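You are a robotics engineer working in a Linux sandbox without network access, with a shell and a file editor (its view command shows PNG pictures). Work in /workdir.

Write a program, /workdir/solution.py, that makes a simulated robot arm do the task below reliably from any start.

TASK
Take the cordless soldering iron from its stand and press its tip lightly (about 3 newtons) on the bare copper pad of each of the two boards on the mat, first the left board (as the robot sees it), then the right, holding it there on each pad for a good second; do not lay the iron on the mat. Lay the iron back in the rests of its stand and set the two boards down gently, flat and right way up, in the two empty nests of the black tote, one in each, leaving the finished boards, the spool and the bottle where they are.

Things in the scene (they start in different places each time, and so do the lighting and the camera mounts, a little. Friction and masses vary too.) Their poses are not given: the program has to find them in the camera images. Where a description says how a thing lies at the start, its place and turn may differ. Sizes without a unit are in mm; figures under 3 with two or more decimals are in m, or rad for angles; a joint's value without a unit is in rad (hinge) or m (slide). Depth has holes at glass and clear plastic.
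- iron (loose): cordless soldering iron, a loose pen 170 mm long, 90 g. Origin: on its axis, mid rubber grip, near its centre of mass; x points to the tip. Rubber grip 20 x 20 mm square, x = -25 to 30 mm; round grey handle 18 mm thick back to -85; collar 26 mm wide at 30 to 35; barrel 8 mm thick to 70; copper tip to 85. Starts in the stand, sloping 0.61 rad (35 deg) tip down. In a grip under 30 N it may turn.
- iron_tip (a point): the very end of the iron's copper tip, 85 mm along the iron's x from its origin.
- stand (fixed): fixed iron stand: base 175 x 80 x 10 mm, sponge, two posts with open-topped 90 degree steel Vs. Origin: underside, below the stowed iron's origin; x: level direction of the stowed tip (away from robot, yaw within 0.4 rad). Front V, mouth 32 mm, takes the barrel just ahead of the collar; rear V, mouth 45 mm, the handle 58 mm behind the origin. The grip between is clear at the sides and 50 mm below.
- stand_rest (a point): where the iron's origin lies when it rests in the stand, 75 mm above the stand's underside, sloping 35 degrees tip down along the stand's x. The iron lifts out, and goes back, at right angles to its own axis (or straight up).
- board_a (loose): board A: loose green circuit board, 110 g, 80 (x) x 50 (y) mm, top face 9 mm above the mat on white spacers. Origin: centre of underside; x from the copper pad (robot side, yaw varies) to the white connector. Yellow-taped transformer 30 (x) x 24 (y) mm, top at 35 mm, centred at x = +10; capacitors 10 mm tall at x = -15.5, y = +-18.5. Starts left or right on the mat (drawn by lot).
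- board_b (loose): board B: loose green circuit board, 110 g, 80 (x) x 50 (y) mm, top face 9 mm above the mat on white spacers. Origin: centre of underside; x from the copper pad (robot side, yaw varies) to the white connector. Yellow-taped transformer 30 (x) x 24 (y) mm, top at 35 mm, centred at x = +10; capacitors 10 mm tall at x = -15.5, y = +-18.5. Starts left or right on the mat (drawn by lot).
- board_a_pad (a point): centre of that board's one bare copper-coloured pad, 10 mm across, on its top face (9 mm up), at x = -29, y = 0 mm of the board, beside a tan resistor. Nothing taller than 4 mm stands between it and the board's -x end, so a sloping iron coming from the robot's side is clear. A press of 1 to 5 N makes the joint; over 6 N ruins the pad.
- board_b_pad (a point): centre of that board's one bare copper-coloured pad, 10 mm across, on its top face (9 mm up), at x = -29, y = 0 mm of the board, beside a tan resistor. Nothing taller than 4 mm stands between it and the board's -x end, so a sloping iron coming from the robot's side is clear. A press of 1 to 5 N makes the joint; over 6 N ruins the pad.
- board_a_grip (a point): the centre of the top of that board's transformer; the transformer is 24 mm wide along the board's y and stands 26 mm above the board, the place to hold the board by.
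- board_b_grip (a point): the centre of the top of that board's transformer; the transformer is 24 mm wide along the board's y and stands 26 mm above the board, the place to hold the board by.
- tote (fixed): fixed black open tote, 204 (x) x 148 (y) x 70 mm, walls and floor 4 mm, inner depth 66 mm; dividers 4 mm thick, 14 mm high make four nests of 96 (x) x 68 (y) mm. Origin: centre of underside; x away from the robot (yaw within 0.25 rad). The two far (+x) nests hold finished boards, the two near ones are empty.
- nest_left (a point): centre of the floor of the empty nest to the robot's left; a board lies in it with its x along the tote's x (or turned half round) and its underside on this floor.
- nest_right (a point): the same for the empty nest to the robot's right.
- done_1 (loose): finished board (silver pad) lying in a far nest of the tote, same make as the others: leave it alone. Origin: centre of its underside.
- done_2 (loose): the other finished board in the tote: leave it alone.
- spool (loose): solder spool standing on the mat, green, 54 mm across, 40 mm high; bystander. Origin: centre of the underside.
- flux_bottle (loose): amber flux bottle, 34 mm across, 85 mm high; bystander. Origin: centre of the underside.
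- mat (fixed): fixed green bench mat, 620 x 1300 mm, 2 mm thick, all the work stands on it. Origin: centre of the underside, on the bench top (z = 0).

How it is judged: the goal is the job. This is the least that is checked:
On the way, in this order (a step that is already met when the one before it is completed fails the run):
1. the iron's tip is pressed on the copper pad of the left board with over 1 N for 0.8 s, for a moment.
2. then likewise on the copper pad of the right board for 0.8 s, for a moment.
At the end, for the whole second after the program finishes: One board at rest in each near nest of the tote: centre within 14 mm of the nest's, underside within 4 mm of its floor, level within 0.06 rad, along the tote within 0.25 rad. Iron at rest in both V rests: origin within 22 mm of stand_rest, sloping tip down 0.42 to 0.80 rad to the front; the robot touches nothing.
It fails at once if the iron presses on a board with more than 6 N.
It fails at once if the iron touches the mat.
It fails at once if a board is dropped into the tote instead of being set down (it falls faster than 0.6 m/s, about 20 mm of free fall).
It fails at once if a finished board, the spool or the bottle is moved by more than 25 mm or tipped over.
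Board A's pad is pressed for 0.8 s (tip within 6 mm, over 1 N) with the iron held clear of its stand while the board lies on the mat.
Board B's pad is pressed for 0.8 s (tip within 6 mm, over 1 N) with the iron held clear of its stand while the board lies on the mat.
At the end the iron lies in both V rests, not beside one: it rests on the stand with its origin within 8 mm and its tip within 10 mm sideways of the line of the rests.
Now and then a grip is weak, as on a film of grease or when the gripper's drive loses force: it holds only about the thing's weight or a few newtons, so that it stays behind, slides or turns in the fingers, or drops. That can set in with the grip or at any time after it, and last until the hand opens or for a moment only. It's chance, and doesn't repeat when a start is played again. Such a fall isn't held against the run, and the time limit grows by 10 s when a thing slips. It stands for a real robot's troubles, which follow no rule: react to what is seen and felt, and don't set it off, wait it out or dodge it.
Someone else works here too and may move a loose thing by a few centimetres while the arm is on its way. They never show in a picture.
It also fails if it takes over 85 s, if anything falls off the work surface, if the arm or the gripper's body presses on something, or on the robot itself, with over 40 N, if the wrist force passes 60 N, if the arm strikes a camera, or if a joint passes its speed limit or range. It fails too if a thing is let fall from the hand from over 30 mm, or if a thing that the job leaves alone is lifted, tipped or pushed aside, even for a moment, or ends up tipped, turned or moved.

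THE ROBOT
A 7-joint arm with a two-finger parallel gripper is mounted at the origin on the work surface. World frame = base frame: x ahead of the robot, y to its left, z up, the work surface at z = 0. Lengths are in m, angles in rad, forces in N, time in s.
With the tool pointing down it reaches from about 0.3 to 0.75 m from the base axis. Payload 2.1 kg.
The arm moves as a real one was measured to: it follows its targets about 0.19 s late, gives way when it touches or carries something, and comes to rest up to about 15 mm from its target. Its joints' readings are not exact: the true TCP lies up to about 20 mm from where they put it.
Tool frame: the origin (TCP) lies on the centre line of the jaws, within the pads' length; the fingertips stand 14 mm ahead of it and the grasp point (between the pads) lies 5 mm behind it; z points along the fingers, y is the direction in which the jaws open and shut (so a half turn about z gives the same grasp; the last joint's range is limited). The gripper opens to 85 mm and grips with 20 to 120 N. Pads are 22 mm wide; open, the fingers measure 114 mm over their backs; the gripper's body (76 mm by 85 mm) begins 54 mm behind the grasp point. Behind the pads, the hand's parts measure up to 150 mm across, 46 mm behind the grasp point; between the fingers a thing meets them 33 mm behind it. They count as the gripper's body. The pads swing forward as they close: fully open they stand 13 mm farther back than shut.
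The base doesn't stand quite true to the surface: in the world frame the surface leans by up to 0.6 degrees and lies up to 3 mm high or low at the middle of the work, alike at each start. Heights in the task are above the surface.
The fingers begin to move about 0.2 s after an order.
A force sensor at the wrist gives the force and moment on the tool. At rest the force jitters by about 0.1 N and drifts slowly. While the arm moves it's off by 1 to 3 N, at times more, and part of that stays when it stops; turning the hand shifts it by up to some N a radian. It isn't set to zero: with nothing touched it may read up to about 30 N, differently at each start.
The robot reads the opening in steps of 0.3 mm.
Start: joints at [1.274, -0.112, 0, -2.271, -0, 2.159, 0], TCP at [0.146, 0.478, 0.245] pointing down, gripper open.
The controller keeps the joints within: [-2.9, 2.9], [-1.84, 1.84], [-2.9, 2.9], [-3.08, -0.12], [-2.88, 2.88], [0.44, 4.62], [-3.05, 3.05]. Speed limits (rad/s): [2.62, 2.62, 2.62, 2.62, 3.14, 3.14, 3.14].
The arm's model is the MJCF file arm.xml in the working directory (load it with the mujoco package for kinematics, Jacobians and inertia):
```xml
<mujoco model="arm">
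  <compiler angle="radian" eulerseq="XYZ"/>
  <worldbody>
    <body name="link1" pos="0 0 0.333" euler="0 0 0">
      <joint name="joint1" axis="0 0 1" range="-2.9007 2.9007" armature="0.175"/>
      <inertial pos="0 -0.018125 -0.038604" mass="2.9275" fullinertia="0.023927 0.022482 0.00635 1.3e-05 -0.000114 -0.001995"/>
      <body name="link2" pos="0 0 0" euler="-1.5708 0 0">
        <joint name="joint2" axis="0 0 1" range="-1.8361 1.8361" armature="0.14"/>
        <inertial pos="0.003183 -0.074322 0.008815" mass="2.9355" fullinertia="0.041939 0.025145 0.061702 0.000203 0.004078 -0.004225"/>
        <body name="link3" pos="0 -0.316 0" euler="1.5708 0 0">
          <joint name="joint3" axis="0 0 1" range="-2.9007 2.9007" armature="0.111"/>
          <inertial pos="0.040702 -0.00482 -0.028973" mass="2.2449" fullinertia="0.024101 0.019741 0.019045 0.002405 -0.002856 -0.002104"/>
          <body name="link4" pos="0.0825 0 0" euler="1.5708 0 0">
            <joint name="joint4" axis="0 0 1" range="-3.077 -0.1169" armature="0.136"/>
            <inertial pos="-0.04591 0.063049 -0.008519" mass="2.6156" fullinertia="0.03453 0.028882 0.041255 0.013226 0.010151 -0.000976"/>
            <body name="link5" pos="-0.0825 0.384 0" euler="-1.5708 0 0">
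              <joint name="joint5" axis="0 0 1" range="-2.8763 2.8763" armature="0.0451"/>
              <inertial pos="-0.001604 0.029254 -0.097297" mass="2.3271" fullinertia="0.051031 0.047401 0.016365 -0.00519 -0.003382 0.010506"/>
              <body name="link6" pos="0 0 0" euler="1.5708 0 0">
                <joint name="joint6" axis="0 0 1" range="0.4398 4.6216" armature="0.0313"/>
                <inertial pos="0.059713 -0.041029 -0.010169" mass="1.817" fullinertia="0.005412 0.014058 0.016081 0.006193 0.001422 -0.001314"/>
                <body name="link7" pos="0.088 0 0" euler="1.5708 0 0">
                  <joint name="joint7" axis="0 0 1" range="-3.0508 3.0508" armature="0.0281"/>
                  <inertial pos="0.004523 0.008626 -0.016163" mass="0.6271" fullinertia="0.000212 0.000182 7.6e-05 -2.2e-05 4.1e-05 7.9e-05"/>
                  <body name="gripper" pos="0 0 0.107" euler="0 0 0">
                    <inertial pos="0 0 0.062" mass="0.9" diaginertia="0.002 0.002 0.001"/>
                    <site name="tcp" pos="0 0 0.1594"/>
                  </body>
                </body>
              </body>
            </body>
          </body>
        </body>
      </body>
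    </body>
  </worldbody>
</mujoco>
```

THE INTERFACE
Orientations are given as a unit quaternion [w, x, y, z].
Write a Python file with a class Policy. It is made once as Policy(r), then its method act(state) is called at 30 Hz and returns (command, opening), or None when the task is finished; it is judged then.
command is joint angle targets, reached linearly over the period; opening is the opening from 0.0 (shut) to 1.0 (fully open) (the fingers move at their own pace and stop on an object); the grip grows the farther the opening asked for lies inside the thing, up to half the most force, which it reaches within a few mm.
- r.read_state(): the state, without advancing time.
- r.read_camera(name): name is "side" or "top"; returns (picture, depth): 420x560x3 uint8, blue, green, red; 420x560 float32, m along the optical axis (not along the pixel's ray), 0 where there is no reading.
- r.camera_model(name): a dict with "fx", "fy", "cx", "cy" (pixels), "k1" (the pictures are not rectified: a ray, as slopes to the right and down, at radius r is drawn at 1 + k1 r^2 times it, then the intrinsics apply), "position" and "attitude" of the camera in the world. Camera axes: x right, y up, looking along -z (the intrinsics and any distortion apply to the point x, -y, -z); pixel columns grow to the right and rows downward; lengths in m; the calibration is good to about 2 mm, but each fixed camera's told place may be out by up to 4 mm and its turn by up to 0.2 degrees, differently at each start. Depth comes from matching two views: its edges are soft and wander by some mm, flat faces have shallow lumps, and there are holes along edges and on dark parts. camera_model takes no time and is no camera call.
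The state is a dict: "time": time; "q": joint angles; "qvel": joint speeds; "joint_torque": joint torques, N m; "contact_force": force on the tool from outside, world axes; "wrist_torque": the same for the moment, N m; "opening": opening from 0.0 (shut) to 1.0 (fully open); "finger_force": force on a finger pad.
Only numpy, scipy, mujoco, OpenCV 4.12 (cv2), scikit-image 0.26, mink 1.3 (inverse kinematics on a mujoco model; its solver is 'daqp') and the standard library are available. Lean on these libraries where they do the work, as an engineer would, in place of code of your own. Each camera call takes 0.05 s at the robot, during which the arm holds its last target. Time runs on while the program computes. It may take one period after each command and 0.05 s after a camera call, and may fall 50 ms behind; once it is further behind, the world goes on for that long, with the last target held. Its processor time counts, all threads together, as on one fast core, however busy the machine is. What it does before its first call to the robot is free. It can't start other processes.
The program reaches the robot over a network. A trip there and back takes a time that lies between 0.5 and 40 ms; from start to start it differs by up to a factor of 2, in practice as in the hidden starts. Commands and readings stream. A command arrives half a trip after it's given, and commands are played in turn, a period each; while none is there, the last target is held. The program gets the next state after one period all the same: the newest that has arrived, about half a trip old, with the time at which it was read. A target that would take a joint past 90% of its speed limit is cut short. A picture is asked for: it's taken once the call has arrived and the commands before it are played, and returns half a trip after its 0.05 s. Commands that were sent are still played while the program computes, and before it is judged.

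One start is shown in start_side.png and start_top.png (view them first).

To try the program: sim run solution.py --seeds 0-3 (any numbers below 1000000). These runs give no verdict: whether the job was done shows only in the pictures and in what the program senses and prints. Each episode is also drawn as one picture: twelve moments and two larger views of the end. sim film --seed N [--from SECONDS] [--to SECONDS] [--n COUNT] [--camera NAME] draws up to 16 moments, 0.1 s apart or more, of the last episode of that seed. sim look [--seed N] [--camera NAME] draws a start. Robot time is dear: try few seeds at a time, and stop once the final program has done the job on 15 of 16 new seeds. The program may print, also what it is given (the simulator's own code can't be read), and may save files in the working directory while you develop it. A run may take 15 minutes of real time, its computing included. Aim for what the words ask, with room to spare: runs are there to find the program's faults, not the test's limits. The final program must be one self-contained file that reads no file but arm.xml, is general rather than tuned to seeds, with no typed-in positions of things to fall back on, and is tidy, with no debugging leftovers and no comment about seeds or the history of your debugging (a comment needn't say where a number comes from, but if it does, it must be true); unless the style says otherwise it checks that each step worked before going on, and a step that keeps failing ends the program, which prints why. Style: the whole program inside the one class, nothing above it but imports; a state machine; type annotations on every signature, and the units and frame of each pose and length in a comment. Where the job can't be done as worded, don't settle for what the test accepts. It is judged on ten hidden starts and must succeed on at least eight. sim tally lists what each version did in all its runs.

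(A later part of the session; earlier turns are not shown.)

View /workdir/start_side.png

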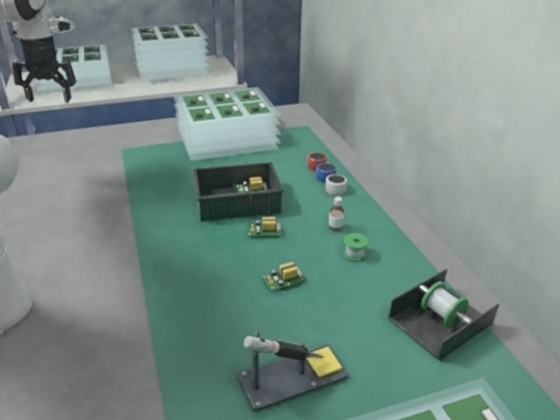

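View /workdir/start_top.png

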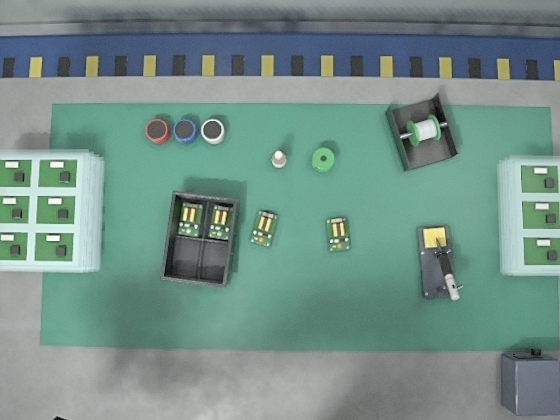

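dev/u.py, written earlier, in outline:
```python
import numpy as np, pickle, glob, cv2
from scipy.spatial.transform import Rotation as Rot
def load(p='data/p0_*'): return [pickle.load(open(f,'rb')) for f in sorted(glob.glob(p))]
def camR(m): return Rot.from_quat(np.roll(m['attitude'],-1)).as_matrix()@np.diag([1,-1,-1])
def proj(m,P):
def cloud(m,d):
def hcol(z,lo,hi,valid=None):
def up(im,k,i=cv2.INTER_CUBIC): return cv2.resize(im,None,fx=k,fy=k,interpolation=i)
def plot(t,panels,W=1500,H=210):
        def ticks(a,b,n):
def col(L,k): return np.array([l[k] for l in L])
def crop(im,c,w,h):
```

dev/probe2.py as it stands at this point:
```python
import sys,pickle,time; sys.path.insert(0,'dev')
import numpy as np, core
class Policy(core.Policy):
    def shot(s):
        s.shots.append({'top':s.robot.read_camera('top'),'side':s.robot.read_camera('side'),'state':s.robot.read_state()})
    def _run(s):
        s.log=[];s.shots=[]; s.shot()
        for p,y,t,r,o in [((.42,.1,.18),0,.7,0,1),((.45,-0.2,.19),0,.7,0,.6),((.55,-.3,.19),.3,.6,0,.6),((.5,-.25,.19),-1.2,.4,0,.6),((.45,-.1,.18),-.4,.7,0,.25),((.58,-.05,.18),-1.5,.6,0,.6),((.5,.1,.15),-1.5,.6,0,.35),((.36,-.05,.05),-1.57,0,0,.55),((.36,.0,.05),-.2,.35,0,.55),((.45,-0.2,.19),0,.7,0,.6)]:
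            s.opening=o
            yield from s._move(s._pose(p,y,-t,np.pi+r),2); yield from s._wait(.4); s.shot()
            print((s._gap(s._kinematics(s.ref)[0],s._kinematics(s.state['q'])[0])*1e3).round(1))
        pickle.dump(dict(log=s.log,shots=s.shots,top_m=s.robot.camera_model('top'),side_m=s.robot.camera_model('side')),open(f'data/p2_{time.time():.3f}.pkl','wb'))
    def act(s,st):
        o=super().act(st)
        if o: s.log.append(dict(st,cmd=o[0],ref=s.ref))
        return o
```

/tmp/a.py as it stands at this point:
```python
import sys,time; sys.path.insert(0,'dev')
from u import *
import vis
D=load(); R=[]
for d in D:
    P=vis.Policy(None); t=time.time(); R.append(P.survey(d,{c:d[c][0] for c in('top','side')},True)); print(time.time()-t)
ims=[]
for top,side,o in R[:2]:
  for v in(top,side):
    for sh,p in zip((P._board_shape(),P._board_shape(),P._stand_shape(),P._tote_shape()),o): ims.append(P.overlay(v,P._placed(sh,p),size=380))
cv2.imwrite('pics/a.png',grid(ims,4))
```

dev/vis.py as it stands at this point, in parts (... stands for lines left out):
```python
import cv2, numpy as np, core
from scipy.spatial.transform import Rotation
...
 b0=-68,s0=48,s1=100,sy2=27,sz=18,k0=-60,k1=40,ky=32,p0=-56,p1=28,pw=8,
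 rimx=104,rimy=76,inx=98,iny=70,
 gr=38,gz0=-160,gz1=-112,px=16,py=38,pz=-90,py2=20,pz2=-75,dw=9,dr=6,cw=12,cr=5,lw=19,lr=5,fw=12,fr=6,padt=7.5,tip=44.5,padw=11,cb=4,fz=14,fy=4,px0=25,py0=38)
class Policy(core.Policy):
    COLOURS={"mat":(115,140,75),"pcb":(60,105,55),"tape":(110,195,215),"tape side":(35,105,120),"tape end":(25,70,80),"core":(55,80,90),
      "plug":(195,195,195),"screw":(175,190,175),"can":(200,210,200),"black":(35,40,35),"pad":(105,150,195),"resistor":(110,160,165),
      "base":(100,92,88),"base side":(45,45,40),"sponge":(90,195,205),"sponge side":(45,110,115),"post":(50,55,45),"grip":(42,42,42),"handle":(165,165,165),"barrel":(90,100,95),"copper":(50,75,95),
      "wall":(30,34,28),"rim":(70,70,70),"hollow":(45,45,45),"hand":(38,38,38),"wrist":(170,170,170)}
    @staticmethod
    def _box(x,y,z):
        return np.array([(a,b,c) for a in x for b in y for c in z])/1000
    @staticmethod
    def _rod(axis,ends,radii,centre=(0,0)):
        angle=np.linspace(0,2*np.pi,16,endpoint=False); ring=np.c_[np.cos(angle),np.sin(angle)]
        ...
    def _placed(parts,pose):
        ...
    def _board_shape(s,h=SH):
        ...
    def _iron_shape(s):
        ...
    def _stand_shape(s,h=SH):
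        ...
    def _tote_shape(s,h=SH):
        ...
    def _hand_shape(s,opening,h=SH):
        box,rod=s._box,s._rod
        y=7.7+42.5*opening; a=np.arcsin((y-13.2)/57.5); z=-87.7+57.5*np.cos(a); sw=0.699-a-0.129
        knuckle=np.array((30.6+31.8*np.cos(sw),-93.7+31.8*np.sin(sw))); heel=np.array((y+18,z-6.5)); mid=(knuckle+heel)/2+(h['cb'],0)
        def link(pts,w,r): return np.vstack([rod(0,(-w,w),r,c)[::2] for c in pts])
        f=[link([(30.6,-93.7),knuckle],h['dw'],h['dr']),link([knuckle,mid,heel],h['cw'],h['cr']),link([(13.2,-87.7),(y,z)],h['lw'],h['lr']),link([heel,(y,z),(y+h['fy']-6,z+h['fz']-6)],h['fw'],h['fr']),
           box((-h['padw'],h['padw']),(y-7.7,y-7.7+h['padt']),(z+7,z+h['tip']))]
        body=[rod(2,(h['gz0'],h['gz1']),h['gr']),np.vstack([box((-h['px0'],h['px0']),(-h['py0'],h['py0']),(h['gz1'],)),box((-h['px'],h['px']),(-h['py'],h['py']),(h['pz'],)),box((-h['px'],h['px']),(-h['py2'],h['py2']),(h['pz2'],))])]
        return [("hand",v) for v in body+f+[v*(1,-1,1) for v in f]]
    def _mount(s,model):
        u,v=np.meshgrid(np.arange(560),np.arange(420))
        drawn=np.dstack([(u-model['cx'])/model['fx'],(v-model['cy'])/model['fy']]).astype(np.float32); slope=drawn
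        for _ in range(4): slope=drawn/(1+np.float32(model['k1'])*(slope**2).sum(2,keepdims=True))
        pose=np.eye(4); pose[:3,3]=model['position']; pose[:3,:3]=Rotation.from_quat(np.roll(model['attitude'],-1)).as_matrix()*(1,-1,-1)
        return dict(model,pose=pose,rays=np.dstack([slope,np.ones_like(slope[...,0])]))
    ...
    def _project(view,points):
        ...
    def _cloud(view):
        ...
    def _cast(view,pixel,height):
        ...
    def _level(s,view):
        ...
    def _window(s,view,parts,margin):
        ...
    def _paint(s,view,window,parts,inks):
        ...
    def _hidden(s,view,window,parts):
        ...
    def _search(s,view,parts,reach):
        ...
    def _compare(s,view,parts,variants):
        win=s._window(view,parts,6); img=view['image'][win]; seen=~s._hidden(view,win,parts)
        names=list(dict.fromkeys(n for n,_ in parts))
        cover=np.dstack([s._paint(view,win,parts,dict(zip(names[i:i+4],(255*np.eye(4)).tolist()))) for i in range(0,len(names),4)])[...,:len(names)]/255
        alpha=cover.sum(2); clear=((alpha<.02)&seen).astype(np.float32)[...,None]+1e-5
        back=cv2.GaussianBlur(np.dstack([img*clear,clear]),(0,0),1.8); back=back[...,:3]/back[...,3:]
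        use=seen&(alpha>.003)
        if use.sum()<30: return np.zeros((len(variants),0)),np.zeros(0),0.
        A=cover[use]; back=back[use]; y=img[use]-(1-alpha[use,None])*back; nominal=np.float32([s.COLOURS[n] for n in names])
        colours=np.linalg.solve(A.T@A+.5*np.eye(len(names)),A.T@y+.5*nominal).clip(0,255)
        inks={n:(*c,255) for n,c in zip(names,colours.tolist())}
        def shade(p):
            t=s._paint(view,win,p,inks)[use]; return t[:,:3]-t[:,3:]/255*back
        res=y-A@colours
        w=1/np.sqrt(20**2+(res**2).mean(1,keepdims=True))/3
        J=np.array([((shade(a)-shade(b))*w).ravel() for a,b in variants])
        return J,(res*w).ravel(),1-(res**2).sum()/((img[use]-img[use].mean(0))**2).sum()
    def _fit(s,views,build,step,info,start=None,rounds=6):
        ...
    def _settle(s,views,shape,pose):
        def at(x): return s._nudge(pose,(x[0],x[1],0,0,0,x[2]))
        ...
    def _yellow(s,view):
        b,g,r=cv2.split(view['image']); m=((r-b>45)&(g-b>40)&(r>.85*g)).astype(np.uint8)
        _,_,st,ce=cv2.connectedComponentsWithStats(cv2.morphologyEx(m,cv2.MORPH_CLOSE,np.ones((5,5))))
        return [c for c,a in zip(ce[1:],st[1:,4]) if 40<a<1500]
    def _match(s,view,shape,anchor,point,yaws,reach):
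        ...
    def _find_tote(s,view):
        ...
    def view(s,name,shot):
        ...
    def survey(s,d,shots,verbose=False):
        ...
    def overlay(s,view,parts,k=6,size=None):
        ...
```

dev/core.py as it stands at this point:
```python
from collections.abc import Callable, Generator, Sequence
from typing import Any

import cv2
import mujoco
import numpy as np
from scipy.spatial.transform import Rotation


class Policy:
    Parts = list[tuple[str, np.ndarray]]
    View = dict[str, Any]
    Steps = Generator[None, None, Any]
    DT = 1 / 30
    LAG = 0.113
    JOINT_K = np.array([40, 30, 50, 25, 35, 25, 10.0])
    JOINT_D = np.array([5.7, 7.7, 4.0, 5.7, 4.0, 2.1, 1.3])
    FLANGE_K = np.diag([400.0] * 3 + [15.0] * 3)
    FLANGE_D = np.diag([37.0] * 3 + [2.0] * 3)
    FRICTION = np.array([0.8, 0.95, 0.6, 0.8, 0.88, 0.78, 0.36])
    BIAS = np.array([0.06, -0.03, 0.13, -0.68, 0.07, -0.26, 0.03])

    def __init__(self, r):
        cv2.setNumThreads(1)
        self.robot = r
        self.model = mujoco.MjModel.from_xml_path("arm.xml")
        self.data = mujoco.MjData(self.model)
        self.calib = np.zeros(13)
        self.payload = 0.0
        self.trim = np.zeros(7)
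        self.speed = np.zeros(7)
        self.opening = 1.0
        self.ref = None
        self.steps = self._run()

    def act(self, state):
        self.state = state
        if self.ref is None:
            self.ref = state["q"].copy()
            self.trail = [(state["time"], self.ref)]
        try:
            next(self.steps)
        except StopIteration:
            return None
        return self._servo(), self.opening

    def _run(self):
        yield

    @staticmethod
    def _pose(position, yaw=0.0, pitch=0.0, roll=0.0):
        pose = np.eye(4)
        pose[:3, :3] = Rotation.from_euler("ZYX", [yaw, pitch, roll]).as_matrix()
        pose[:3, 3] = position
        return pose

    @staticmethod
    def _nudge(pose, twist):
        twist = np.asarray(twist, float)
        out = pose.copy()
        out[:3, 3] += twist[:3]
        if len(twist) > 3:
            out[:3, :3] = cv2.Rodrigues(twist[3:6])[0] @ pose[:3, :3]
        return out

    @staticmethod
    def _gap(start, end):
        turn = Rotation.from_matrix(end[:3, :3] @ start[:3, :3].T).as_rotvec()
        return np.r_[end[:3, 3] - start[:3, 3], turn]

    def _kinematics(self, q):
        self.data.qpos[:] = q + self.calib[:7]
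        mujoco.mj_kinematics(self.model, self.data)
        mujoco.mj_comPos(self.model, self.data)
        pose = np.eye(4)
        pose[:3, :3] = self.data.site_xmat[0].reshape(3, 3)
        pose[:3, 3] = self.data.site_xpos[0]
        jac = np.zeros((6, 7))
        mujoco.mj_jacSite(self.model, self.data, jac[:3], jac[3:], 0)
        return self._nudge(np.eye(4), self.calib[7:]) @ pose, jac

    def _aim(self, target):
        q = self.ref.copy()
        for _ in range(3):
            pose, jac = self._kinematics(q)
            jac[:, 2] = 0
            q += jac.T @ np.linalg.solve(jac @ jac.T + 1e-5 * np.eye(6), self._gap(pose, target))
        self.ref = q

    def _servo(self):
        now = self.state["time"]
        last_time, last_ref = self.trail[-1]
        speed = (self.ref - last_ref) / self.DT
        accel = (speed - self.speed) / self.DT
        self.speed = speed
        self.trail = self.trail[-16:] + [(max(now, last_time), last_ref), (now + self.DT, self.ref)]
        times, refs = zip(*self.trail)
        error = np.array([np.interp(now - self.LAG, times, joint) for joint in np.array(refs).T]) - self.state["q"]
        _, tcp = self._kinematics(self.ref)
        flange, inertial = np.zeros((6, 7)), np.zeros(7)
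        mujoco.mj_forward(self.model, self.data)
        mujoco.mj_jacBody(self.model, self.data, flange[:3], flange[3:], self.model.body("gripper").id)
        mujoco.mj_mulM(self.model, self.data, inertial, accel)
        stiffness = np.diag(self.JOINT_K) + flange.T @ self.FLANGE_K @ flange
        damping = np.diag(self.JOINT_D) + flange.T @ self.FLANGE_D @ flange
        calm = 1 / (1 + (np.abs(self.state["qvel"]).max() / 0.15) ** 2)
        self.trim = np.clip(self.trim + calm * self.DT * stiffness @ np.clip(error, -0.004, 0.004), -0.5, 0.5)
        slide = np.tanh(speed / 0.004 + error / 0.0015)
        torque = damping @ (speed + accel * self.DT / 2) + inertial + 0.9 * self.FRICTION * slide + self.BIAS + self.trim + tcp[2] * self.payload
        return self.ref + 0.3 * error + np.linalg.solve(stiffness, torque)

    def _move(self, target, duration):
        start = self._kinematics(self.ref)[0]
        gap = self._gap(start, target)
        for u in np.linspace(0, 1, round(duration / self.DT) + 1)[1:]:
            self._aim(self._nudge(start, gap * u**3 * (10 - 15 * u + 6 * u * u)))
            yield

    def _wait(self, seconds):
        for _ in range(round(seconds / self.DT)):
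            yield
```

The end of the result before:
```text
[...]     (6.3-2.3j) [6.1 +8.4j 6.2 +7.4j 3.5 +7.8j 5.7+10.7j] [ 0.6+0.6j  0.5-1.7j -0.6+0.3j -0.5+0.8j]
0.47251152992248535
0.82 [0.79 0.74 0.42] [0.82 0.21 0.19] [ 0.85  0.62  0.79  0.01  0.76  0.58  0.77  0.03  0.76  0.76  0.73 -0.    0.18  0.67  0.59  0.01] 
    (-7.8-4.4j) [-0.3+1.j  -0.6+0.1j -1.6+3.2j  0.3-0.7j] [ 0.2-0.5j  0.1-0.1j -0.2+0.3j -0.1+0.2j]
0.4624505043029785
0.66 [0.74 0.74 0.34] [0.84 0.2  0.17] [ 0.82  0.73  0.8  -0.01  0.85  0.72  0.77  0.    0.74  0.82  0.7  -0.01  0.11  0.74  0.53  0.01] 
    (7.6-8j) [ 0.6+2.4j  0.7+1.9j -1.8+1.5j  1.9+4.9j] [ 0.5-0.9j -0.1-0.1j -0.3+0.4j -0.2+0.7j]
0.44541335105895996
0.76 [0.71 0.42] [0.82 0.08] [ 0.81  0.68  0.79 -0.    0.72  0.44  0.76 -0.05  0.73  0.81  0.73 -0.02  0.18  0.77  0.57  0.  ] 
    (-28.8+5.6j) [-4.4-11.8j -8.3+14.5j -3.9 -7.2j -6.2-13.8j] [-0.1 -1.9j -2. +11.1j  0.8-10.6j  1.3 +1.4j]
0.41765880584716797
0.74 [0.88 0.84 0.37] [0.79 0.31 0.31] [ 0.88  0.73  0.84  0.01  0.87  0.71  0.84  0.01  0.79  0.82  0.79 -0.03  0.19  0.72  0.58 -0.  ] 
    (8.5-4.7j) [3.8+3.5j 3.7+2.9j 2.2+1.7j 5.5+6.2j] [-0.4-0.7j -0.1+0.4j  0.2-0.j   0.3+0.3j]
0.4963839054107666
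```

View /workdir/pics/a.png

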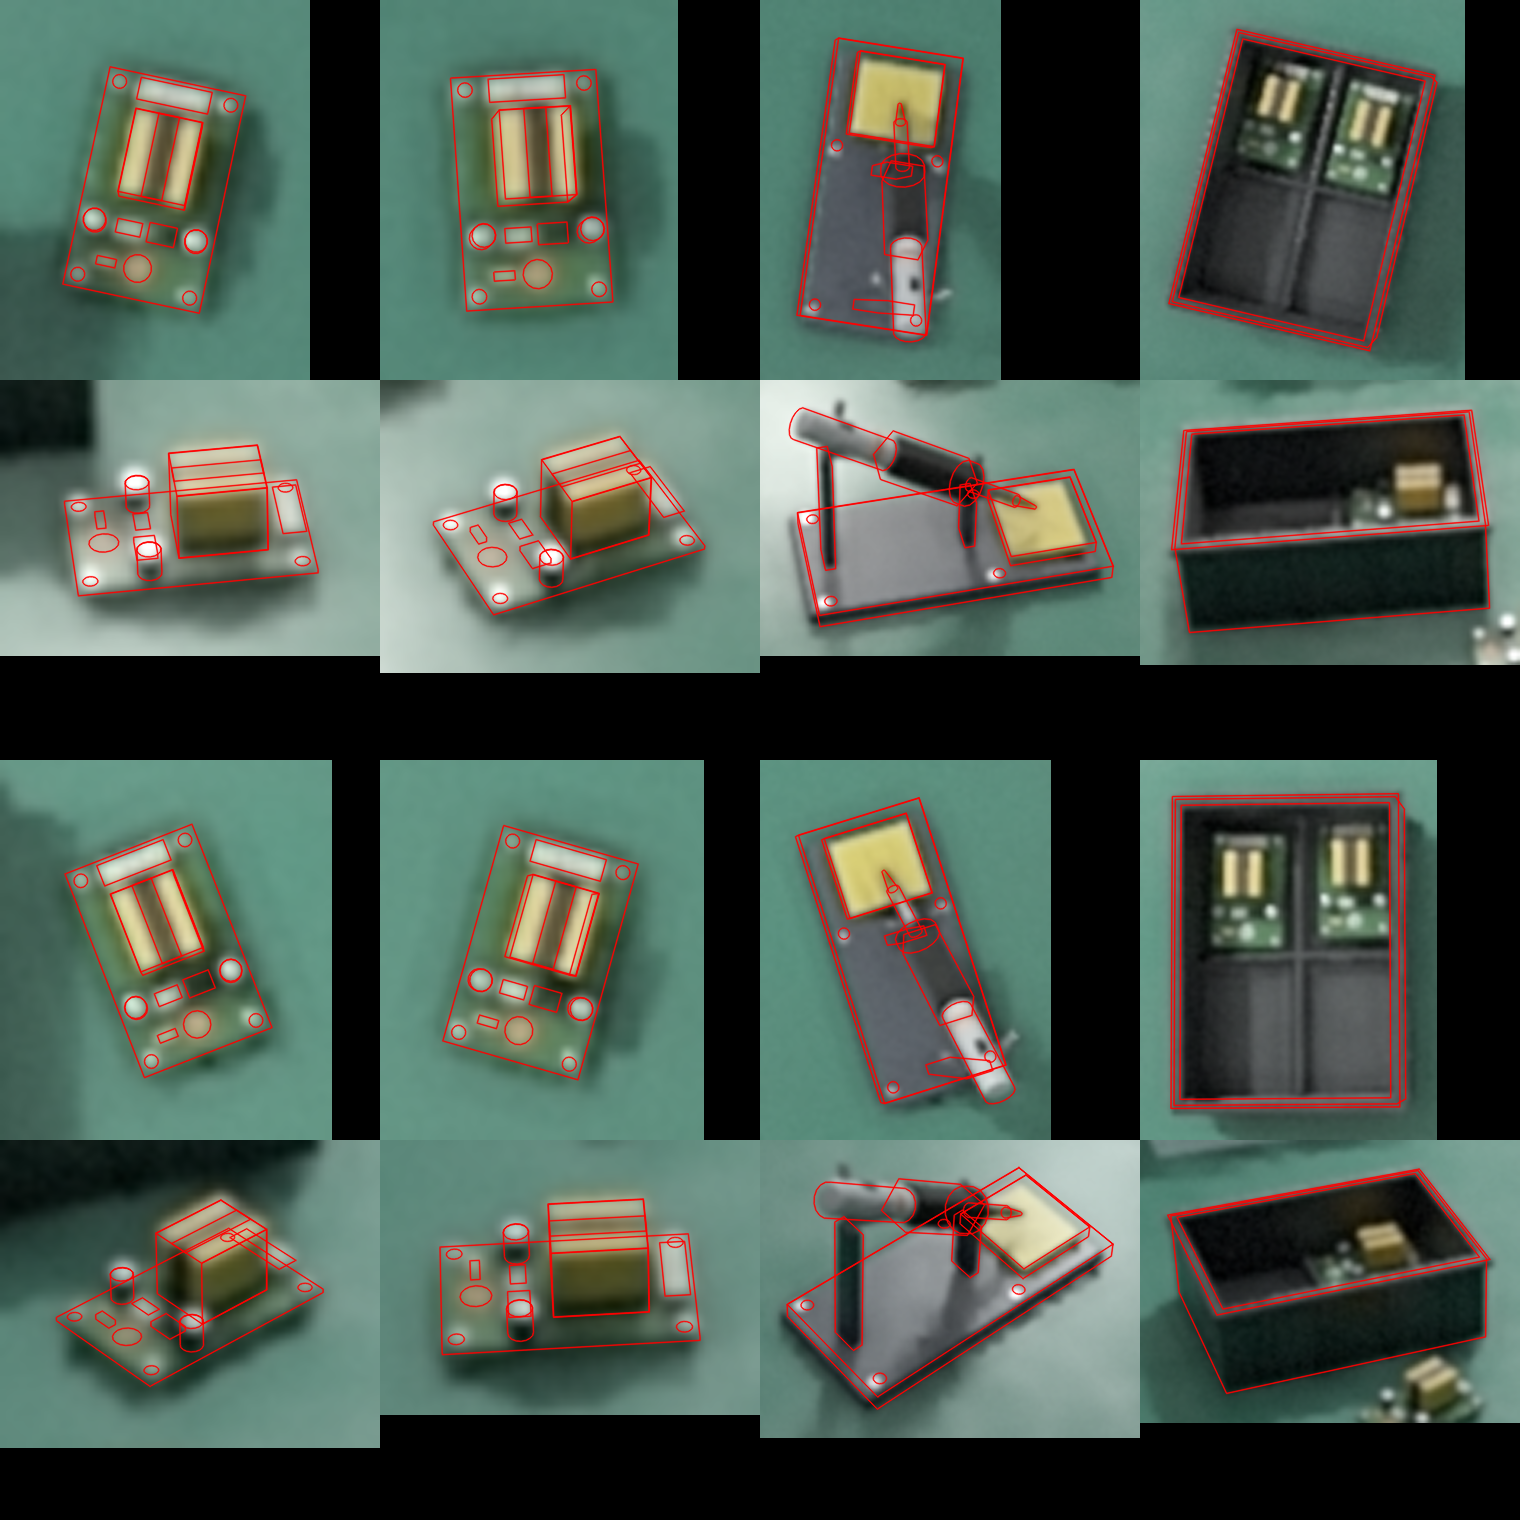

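```bash
cd /workdir; sed -i 's/m=((r-b>45)&(g-b>40)&(r>.85\*g))/m=((r-b>25)\&(g-b>25)\&(r>.85*g))/; s/if 40<a<1500/if 25<a<1500/' dev/vis.py
cat > /tmp/a.py <<'E'
import sys,time; sys.path.insert(0,'dev')
from u import *
import vis
from vis import SH
D=load(); R=[]
for d in D:
    P=vis.Policy(None); R.append(P.survey(d,{c:d[c][0] for c in('top','side')}))
def refine(keys,cases,it=5):
  for _ in range(it):
    n=len(keys); HH=np.eye(n)*2.;gg=np.zeros(n);Q=[]
    for views,f,step in cases:
      m=len(step)
      def build(x):
        h=dict(SH); h.update({k:SH[k]+v for k,v in zip(keys,x[m:])}); return f(x[:m],h)
      x0,_,q=P._fit(views,lambda x:f(x,SH),step,np.diag(.02/np.array(step)**2)); Q+=q
      st=np.r_[step,[2]*n]; x=np.r_[x0,np.zeros(n)]; var=[(build(x+d/2),build(x-d/2)) for d in np.diag(st)]; H=np.diag(np.r_[.02/np.array(step)**2,[0]*n]);g=0
      for v in views:
        J,r,_=P._compare(v,build(x),var); J=J/st[:,None]; H=H+J@J.T; g=g+J@r
      W=H[m:,:m]@np.linalg.inv(H[:m,:m]); HH+=H[m:,m:]-W@H[:m,m:]; gg+=g[m:]-W@g[:m]
    for k,v in zip(keys,np.linalg.solve(HH,gg)): SH[k]+=v
    print(np.mean(Q))
  print({k:round(float(SH[k]),1) for k in keys})
def flat(fn,p): return lambda x,h:P._placed(fn(h),P._nudge(p,(x[0],x[1],x[3],0,0,x[2])))
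refine('core cx0 cx1 cy cz sx sy xx xy rx ry'.split(),[((t,s),flat(P._board_shape,o[i]),(.003,.003,.07,.003)) for t,s,o in R for i in(0,1)])
refine('b0 s0 s1 sy2 sz k0 k1 ky p0 p1 pw'.split(),[((t,s),flat(P._stand_shape,o[2]),(.003,.003,.03,.003)) for t,s,o in R],8)
refine('rimx rimy inx iny'.split(),[((t,s),flat(P._tote_shape,o[3]),(.003,.003,.03,.003)) for t,s,o in R])
cases=[];ims=[]
for d in load('data/p2_*'):
  P=vis.Policy(None); P.survey(d,d['shots'][0],True); x=np.zeros(6)
  for i,sh in enumerate(d['shots'][1:]):
    vs=[P.view(c,sh[c]) for c in('top','side')]; T=P._kinematics(sh['state']['q'])[0]; o=sh['state']['opening']
    f=lambda x,h=SH,T=T,o=o:P._placed(P._hand_shape(o,h),P._nudge(T,x))
    A=[];b=[];sc=[]
    for v in vs:
      c,s=P._search(v,f(np.zeros(6)),14); A.append((P._project(v,T[:3,3]+np.eye(3)*1e-3)-P._project(v,T[:3,3])).T*1e3); b.append(s); sc.append(c)
    x0=np.r_[np.linalg.lstsq(np.vstack(A),np.hstack(b),rcond=None)[0],0,0,0]; st=(.003,)*3+(.03,)*3; t=time.time()
    x,H,q=P._fit(vs,f,st,np.diag(1/np.array([.02]*3+[.03]*3)**2),x0,10)
    print(T[:3,3],x0[:3]*1e3,x*1e3,np.array(sc),np.array(q),round(abs(sh['state']['qvel']).max(),2),round(time.time()-t,2))
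    cases.append((vs,lambda y,h,f=f,x=x:f(x+y,h),st))
refine('gr gz0 gz1 px py pz py2 pz2 dw dr cw cr lw lr fw fr padt tip cb fz fy px0 py0'.split(),cases[:6]+cases[10:16]+cases[20:26],8)
pickle.dump(SH,open('data/sh.pkl','wb'))
for vs,f,st in cases[:3]+cases[15:18]:
    x,H,q=P._fit(vs,lambda x:f(x,SH),st,np.eye(6)*100)
    ims+=[P.overlay(v,f(x,SH),size=380) for v in vs]
cv2.imwrite('pics/a.png',grid(ims,4))
E
OMP_NUM_THREADS=1 python /tmp/a.py
```

View /workdir/pics/a.png

```text
0.8126833805755966
0.8216029665021389
0.8231652586327038
0.8237333926079109
0.8238001772890005
{'core': 3.9, 'cx0': 30.0, 'cx1': 37.3, 'cy': 13.1, 'cz': 17.3, 'sx': 34.7, 'sy': 19.7, 'xx': -16.2, 'xy': 4.6, 'rx': -28.9, 'ry': 12.8}
0.7615728371090975
0.793284743632916
0.8160144306574352
0.8266983330676898
0.8296574071846523
0.8302870157473162
0.8311993153316433
0.8315191899382014
{'b0': -74.9, 's0': 47.1, 's1': 93.3, 'sy2': 26.6, 'sz': 16.5, 'k0': -65.0, 'k1': 35.0, 'ky': 32.7, 'p0': -56.1, 'p1': 27.0, 'pw': 6.5}
0.3841645287461368
0.39743329476245226
0.40332758841570676
0.4054407600730193
0.4062761913947496
{'rimx': 104.1, 'rimy': 78.0, 'inx': 98.3, 'iny': 68.4}
0.66 [0.76 0.76 0.32 0.18] [0.88 0.21 0.18 0.14] [ 0.82  0.73  0.81 -0.01  0.85  0.72  0.78 -0.01  0.82  0.86  0.77  0.    0.12  0.75  0.56  0.  ] 
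    (2.6-5.1j) [ 0.5+2.4j  0.8+1.9j -1. +1.5j  1.3+2.4j] [ 0.1-0.1j  0.3+0.2j -0.2-0.1j -0.2-0.1j]
[0.42 0.1  0.18] [-1.4   3.16 -6.42] [ -5.92   2.48  -7.44  15.66  30.53 -19.13] [0.68 0.8 ] [0.46 0.69] 0.0 0.13
[ 0.44 -0.13  0.18] [ -0.84  11.42 -14.7 ] [ -4.91  12.82 -14.48  41.53  26.49  -2.05] [0.76 0.7 ] [0.56 0.62] 0.11 0.12
[ 0.56 -0.36  0.25] [ -1.57   4.81 -22.19] [ -5.2    9.08 -21.24  73.91  25.41 -12.03] [0.55 0.5 ] [0.33 0.43] 0.12 0.16
[ 0.56 -0.29  0.23] [ -2.72  -0.7  -12.69] [ -6.41   3.44 -16.48  69.5   36.04 -18.53] [0.56 0.59] [0.34 0.54] 0.05 0.14
[ 0.48 -0.2   0.18] [-0.39  0.81 -9.23] [ -1.46   1.43 -11.46  17.59  20.95  -3.62] [0.72 0.69] [0.47 0.57] 0.07 0.11
[ 0.64 -0.09  0.28] [ -8.13  -3.51 -15.88] [-10.89  -4.62 -17.48  41.45  28.32 -26.63] [0.6  0.55] [0.43 0.61] 0.17 0.15
[0.72 0.12 0.36] [ -0.91  -4.29 -11.58] [ -4.05 -10.02 -12.69   9.1   34.06 -29.51] [0.5 0.5] [0.31 0.54] 0.1 0.15
[0.56 0.02 0.16] [  4.87  10.61 -11.57] [  6.18   9.83 -14.21  -6.69   7.04  11.61] [0.66 0.45] [0.57 0.57] 0.17 0.13
[ 0.37 -0.04  0.05] [-2.94  4.71 -8.45] [-5.47  6.14 -9.54 21.07 28.28 -1.94] [0.79 0.79] [0.65 0.63] 0.08 0.05
[ 0.39 -0.07  0.09] [ -3.9    8.43 -13.38] [ -8.94  10.37 -11.51  43.66  44.04  -3.86] [0.79 0.79] [0.64 0.69] 0.05 0.13
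0.75 [0.78 0.78 0.44] [0.85 0.26 0.24] [ 0.87  0.57  0.8  -0.    0.83  0.66  0.86  0.01  0.88  0.65  0.79 -0.01  0.17  0.7   0.7  -0.02] 
    (-5.8+1.1j) [-1.4-5.j  -1.2-4.j  -0.7-4.5j -1.4-7.4j] [ 0.1+0.6j -0.3+1.j   0.2-0.7j  0. -0.8j]
[0.42 0.1  0.18] [  1.17   1.74 -10.69] [ -3.29  -1.55  -8.61 -11.23  24.11  -3.52] [0.47 0.68] [0.26 0.47] 0.0 0.14
[ 0.44 -0.13  0.18] [  0.49   9.98 -17.59] [ -2.33   9.93 -15.48  -1.16  49.25  42.16] [0.56 0.56] [0.25 0.35] 0.11 0.15
[ 0.56 -0.36  0.25] [  4.08  -2.45 -12.06] [  0.1    7.93 -20.28  76.58  37.74  20.21] [0.41 0.57] [0.18 0.4 ] 0.12 0.17
[ 0.56 -0.29  0.23] [  9.59   0.08 -16.26] [  0.41   3.21 -18.27  72.99  45.87  17.74] [0.4  0.57] [0.15 0.39] 0.06 0.16
[ 0.48 -0.2   0.18] [  5.41  -3.25 -13.1 ] [  2.18  -0.75 -13.25  20.51  48.21  10.16] [0.47 0.56] [0.18 0.35] 0.07 0.15
[ 0.64 -0.09  0.28] [ -1.66  -6.71 -20.25] [ -5.44  -7.22 -18.68 -14.33  -6.19   1.55] [0.45 0.31] [0.31 0.22] 0.16 0.15
[0.72 0.12 0.36] [  0.78 -10.18 -15.44] [ -1.69 -11.7  -18.29 -20.68  62.62 -31.86] [0.55 0.51] [0.52 0.38] 0.1 0.13
[0.56 0.02 0.16] [  7.07   4.06 -14.77] [  7.9    5.84  -7.91 -97.54 -16.43  42.34] [0.35 0.23] [0.19 0.1 ] 0.17 0.14
[ 0.37 -0.04  0.05] [ 1.01  0.16 -8.12] [-2.93  2.64 -9.41 13.11 44.52 15.77] [0.72 0.73] [0.58 0.51] 0.08 0.13
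[ 0.39 -0.07  0.09] [ -0.86   4.27 -10.35] [ -6.01   6.31 -11.92  30.76  58.8   13.94] [0.75 0.73] [0.58 0.53] 0.05 0.14
0.66 [0.76 0.76 0.39] [0.87 0.29 0.28] [ 0.87  0.48  0.74  0.04  0.84  0.51  0.71  0.03  0.87  0.6   0.82 -0.    0.12  0.72  0.73 -0.  ] 
    (-7+7.2j) [3.1-1.5j 2.6-1.7j 2.1-2.9j 0.1-7.8j] [ 1.8+2.3j  0.6+0.8j -1.6-1.j  -0.8-2.1j]
[0.42 0.1  0.18] [ 3.95  3.55 -5.01] [ 1.48  1.59 -9.61 -3.27 28.27  0.81] [0.48 0.61] [0.28 0.54] 0.0 0.08
[ 0.44 -0.13  0.18] [  5.71  11.26 -16.28] [  4.03  13.33 -13.98  55.88  36.58   9.51] [0.62 0.55] [0.26 0.5 ] 0.11 0.12
[ 0.56 -0.36  0.25] [ 11.16   3.45 -10.69] [  7.9    9.   -19.69  43.12  44.89  20.8 ] [0.45 0.6 ] [0.2  0.45] 0.12 0.18
[ 0.56 -0.29  0.23] [ 12.67   1.42 -10.93] [  6.43   3.94 -15.27  22.23  39.13  25.9 ] [0.43 0.65] [0.17 0.5 ] 0.05 0.16
[ 0.48 -0.2   0.18] [ 7.45 -0.61 -9.82] [  5.93   3.64 -11.43  34.12  46.67  23.17] [0.57 0.59] [0.23 0.51] 0.08 0.17
[ 0.64 -0.09  0.28] [  4.29  -4.93 -16.26] [  0.77  -6.47 -15.59 -29.98   4.74  -3.92] [0.46 0.57] [0.39 0.36] 0.16 0.15
[0.72 0.12 0.36] [  3.59  -5.76 -20.72] [  3.73  -9.3  -19.39 -48.77  60.28 -33.21] [0.56 0.43] [0.46 0.23] 0.1 0.14
[0.56 0.01 0.16] [ 15.38   8.9  -15.06] [  9.    10.61 -14.32 -39.83  39.84  31.78] [0.42 0.47] [0.23 0.43] 0.17 0.14
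[ 0.37 -0.04  0.05] [ 5.73  4.76 -8.22] [  2.67   6.36 -10.48  28.5   40.41  12.28] [0.74 0.72] [0.55 0.58] 0.08 0.1
[ 0.39 -0.07  0.09] [  2.45   6.2  -10.76] [  0.79   8.42 -12.19  31.93  44.84   6.99] [0.76 0.69] [0.56 0.63] 0.05 0.13
0.3877795893754621
0.4094652828686395
0.42588636636897065
0.4369500967496211
0.44761354171981194
0.45658606422014336
0.4636833795027731
0.4702694380324846
{'gr': 36.0, 'gz0': -155.9, 'gz1': -114.7, 'px': 8.3, 'py': 40.0, 'pz': -90.6, 'py2': 17.3, 'pz2': -60.2, 'dw': 7.7, 'dr': 2.1, 'cw': 11.0, 'cr': 5.3, 'lw': 11.0, 'lr': 7.3, 'fw': 9.0, 'fr': 2.5, 'padt': 5.8, 'tip': 42.1, 'cb': -1.5, 'fz': 10.7, 'fy': 5.3, 'px0': 10.7, 'py0': 33.9}
```

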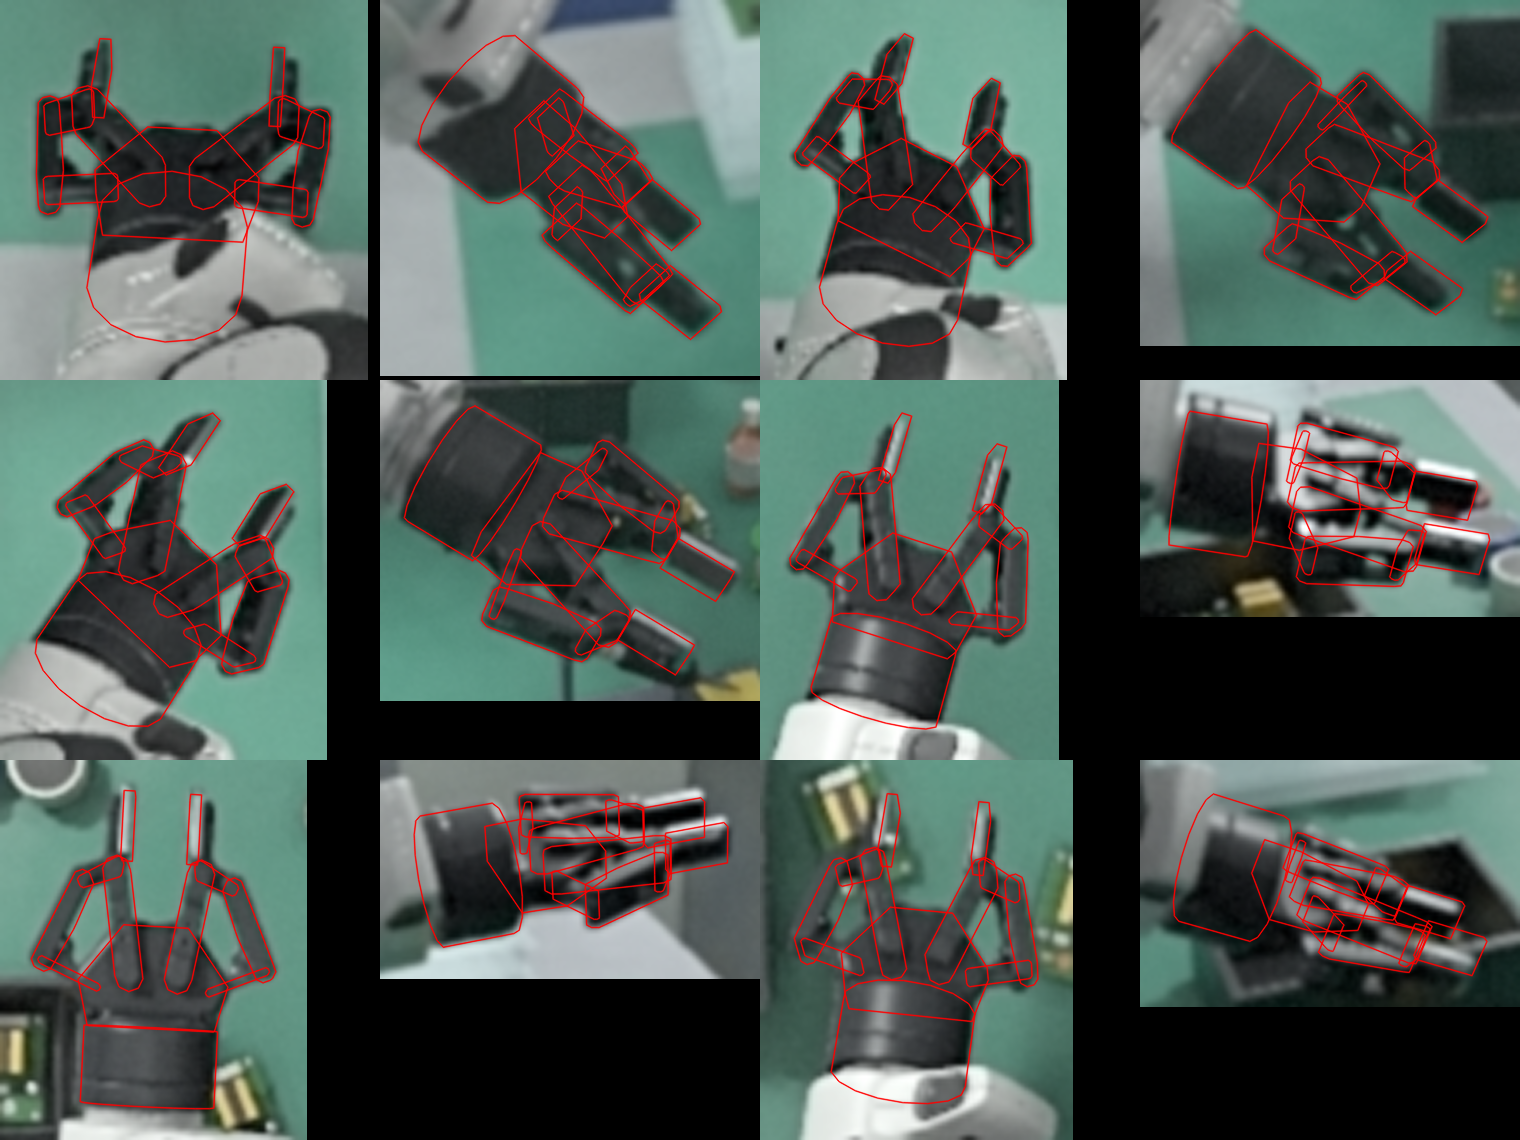

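```bash
cd /workdir; python - <<'E'
s=open('dev/core.py').read()
a=s.index("    def _aim"); b=s.index("    def _servo")
s=s[:a]+'''    def _aim(self, target):
        base = self._nudge(np.eye(4), self.calib[7:])
        self.reach.set_target(mink.SE3.from_matrix(np.linalg.inv(base) @ target))
        self.ik.update(self.ref + self.calib[:7])
        for _ in range(3):
            rate = mink.solve_ik(self.ik, [self.reach, self.posture], self.DT, "daqp", damping=1e-4, limits=self.limits)
            self.ik.integrate_inplace(rate, self.DT)
        self.ref = self.ik.q - self.calib[:7]

'''+s[b:]
s=s.replace("import mujoco","import mink\nimport mujoco").replace("        self.calib = np.zeros(13)\n",'''        self.calib = np.zeros(13)
        self.ik = mink.Configuration(self.model)
        self.reach = mink.FrameTask("tcp", "site", position_cost=1.0, orientation_cost=0.3)
        self.posture = mink.PostureTask(self.model, cost=[0, 0, 0.002, 0, 0.004, 0, 0])
        self.posture.set_target(np.zeros(7))
        self.limits = [mink.ConfigurationLimit(self.model, min_distance_from_limits=0.08)]
''')
open('dev/core.py','w').write(s)
s=open('dev/vis.py').read()
a=s.index("        f=[link("); b=s.index("    def _mount")
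s=s[:a]+'''        f=[link([(30.6,-93.7),knuckle],h['dw'],h['dr']),link([knuckle+(h['cb'],0),heel+(h['cb2'],0)],h['cw'],h['cr']),link([(13.2,-87.7),(y,z)],h['lw'],h['lr']),link([heel,(y,z+h['fz'])],h['fw'],h['fr']),
           box((-h['bw'],h['bw']),(y-2,y+h['bt']),(z,z+h['bl']))]
        pad=box((-h['padw'],h['padw']),(y-h['padt'],y),(z+7,z+43.5))
        body=[rod(2,(-159,h['gz1']),h['gr']),np.vstack([box((-h['px0'],h['px0']),(-h['py0'],h['py0']),(h['gz1'],)),box((-h['px'],h['px']),(-h['py'],h['py']),(h['pz'],)),box((-h['px'],h['px']),(-h['py2'],h['py2']),(h['pz2'],))])]
        return [("finger pad",pad),("finger pad",pad*(1,-1,1))]+[("hand",v+(0,0,h['dz']/1e3)) for v in body+f+[v*(1,-1,1) for v in f]]
    def _wrist_shape(s):
        return [("wrist",s._rod(2,(-270,-157),48))]+s._placed([("wrist",s._box((0,92),(-30,30),(-215,-165)))],s._pose((0,0,0),np.pi/4))
'''+s[b:]
s=s.replace('"hand":(38,38,38),','"hand":(38,38,38),"finger pad":(45,45,45),')
s=s.replace("class Policy","import pickle; SH.update(pickle.load(open('data/sh.pkl','rb'))); SH.update(dict(cb2=0,cb=0,fz=2,fr=5,bw=7,bt=6,bl=30,dz=0,padt=7,px=14,px0=16,lw=16,lr=5,dr=4))\nclass Policy")
s=s.replace('''        colours=np.linalg.solve(A.T@A+.5*np.eye(len(names)),A.T@y+.5*nominal).clip(0,255)
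''','''        colours=nominal
        for _ in range(3):
            Aw=A/(1+((y-A@colours)**2).mean(1,keepdims=True)/30**2)
            colours=np.linalg.solve(Aw.T@A+.3*np.eye(len(names)),Aw.T@y+.3*nominal).clip(0,255)
''')
open('dev/vis.py','w').write(s)
s=open('dev/probe2.py').read()
a=s.index("[((.42"); b=s.index("]:\n")
s=s[:a]+"[((.45,.05,.18),0,.55,0,1),((.47,-0.15,.19),-.3,.55,0,.6),((.55,-.3,.19),-.3,.45,0,.6),((.5,-.25,.19),-1.57,0,-.5,.6),((.45,-.1,.18),.3,.5,0,.25),((.58,-.05,.18),-1.5,0,.6,.6),((.5,.1,.15),-1.5,0,.55,.35),((.38,-.05,.06),-1.57,0,0,.55),((.38,.0,.06),-.2,.35,0,.55),((.47,-0.15,.19),-.3,.55,0,.6)"+s[b:]
s=s.replace('p2_','p3_').replace("-1.57,0,-.5","-1.57,0,.4")
open('dev/probe2.py','w').write(s)
E
cat > /tmp/t.py <<'E'
import sys; sys.path.insert(0,'dev')
from u import *
import probe2
P=probe2.Policy(None); P.shot=lambda:print(P.ref); probe2.pickle=type('a',(),{'dump':lambda *a:0}); P.robot=type('a',(),{'camera_model':lambda *a:0}); probe2.open=lambda *a:0
q=np.array([1.274,-.112,0,-2.271,0,2.159,0]);t=0;m=0
while P.act(dict(q=q,qvel=q*0,time=t)): q=P.ref; t+=1/30; m=np.maximum(m,abs(P.speed))
print(m)
E
python /tmp/t.py | grep -v '0\.  *-\?0\.  *-\?0\. '
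```

```text
[ 1.27 -0.11  0.   -2.27  0.    2.16  0.  ]
[-0.12 -0.32  0.27 -2.95 -0.02  3.19  0.18]
[-0.28 -0.22 -0.03 -2.82  0.    3.16 -0.02]
[-0.68  0.14  0.19 -2.31  0.24  2.87 -0.42]
[-0.51 -0.02  0.02 -2.45  0.49  2.74  0.67]
[ 0.46 -0.39 -0.8  -2.83  0.11  2.96 -0.77]
[ 1.83 -0.14 -1.95 -2.57  0.02  3.21  1.32]
[-0.93 -0.11  1.16 -2.78 -0.03  3.28  1.79]
[-0.11 -0.03 -0.02 -2.78 -0.    2.76  1.44]
[-0.47  0.01  0.23 -2.78 -1.76  3.15  1.72]
[-0.28 -0.22 -0.03 -2.82  0.    3.16 -0.02]
[11.07  0.8  10.35  0.95  6.39  1.05  5.37]
```

```bash
cd /workdir; python - <<'E'
s=open('dev/probe2.py').read()
a=s.index("[((.45"); b=s.index("]:\n")
s=s[:a]+"[((.55,.08,.2),0,.5,0,1),((.55,-0.12,.19),-.3,.45,0,.6),((.55,-.3,.19),-.3,.4,0,.6),((.45,-.3,.19),.3,.1,0,.6),((.5,-.25,.19),-1.57,0,.4,.6),((.45,-.1,.18),.3,.3,0,.25),((.58,-.05,.15),-1.5,0,.4,.6),((.5,.08,.1),-1.2,0,0,.55),((.38,-.05,.06),-1.9,0,0,.55),((.4,.0,.06),-.2,.2,0,.55),((.55,-0.12,.19),-.3,.45,0,.6)"+s[b:]
open('dev/probe2.py','w').write(s)
E
python /tmp/t.py | grep -v '0\.  *-\?0\.  *-\?0\. '
```

```text
[ 1.27 -0.11  0.   -2.27  0.    2.16  0.  ]
[-0.17 -0.08  0.3  -2.58 -0.28  2.99  0.4 ]
[-0.31 -0.03  0.09 -2.53 -0.16  2.95  0.23]
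[-0.67  0.14  0.17 -2.27  0.17  2.8  -0.36]
[-0.67  0.04  0.06 -2.26  0.11  2.36 -0.99]
[-0.47 -0.02 -0.01 -2.45  0.48  2.74  0.67]
[ 0.11 -0.27 -0.38 -2.7   0.15  2.7  -0.7 ]
[-0.24  0.12  0.16 -2.44  0.21  2.95  1.22]
[ 0.12  0.15  0.04 -2.37 -0.01  2.53  1.37]
[-0.1  -0.03 -0.03 -2.78 -0.    2.76  1.77]
[-0.16 -0.02  0.12 -2.87 -0.3   3.05  0.46]
[-0.31 -0.03  0.09 -2.53 -0.16  2.95  0.23]
[1.46 0.56 0.67 0.69 0.52 0.89 1.68]
```

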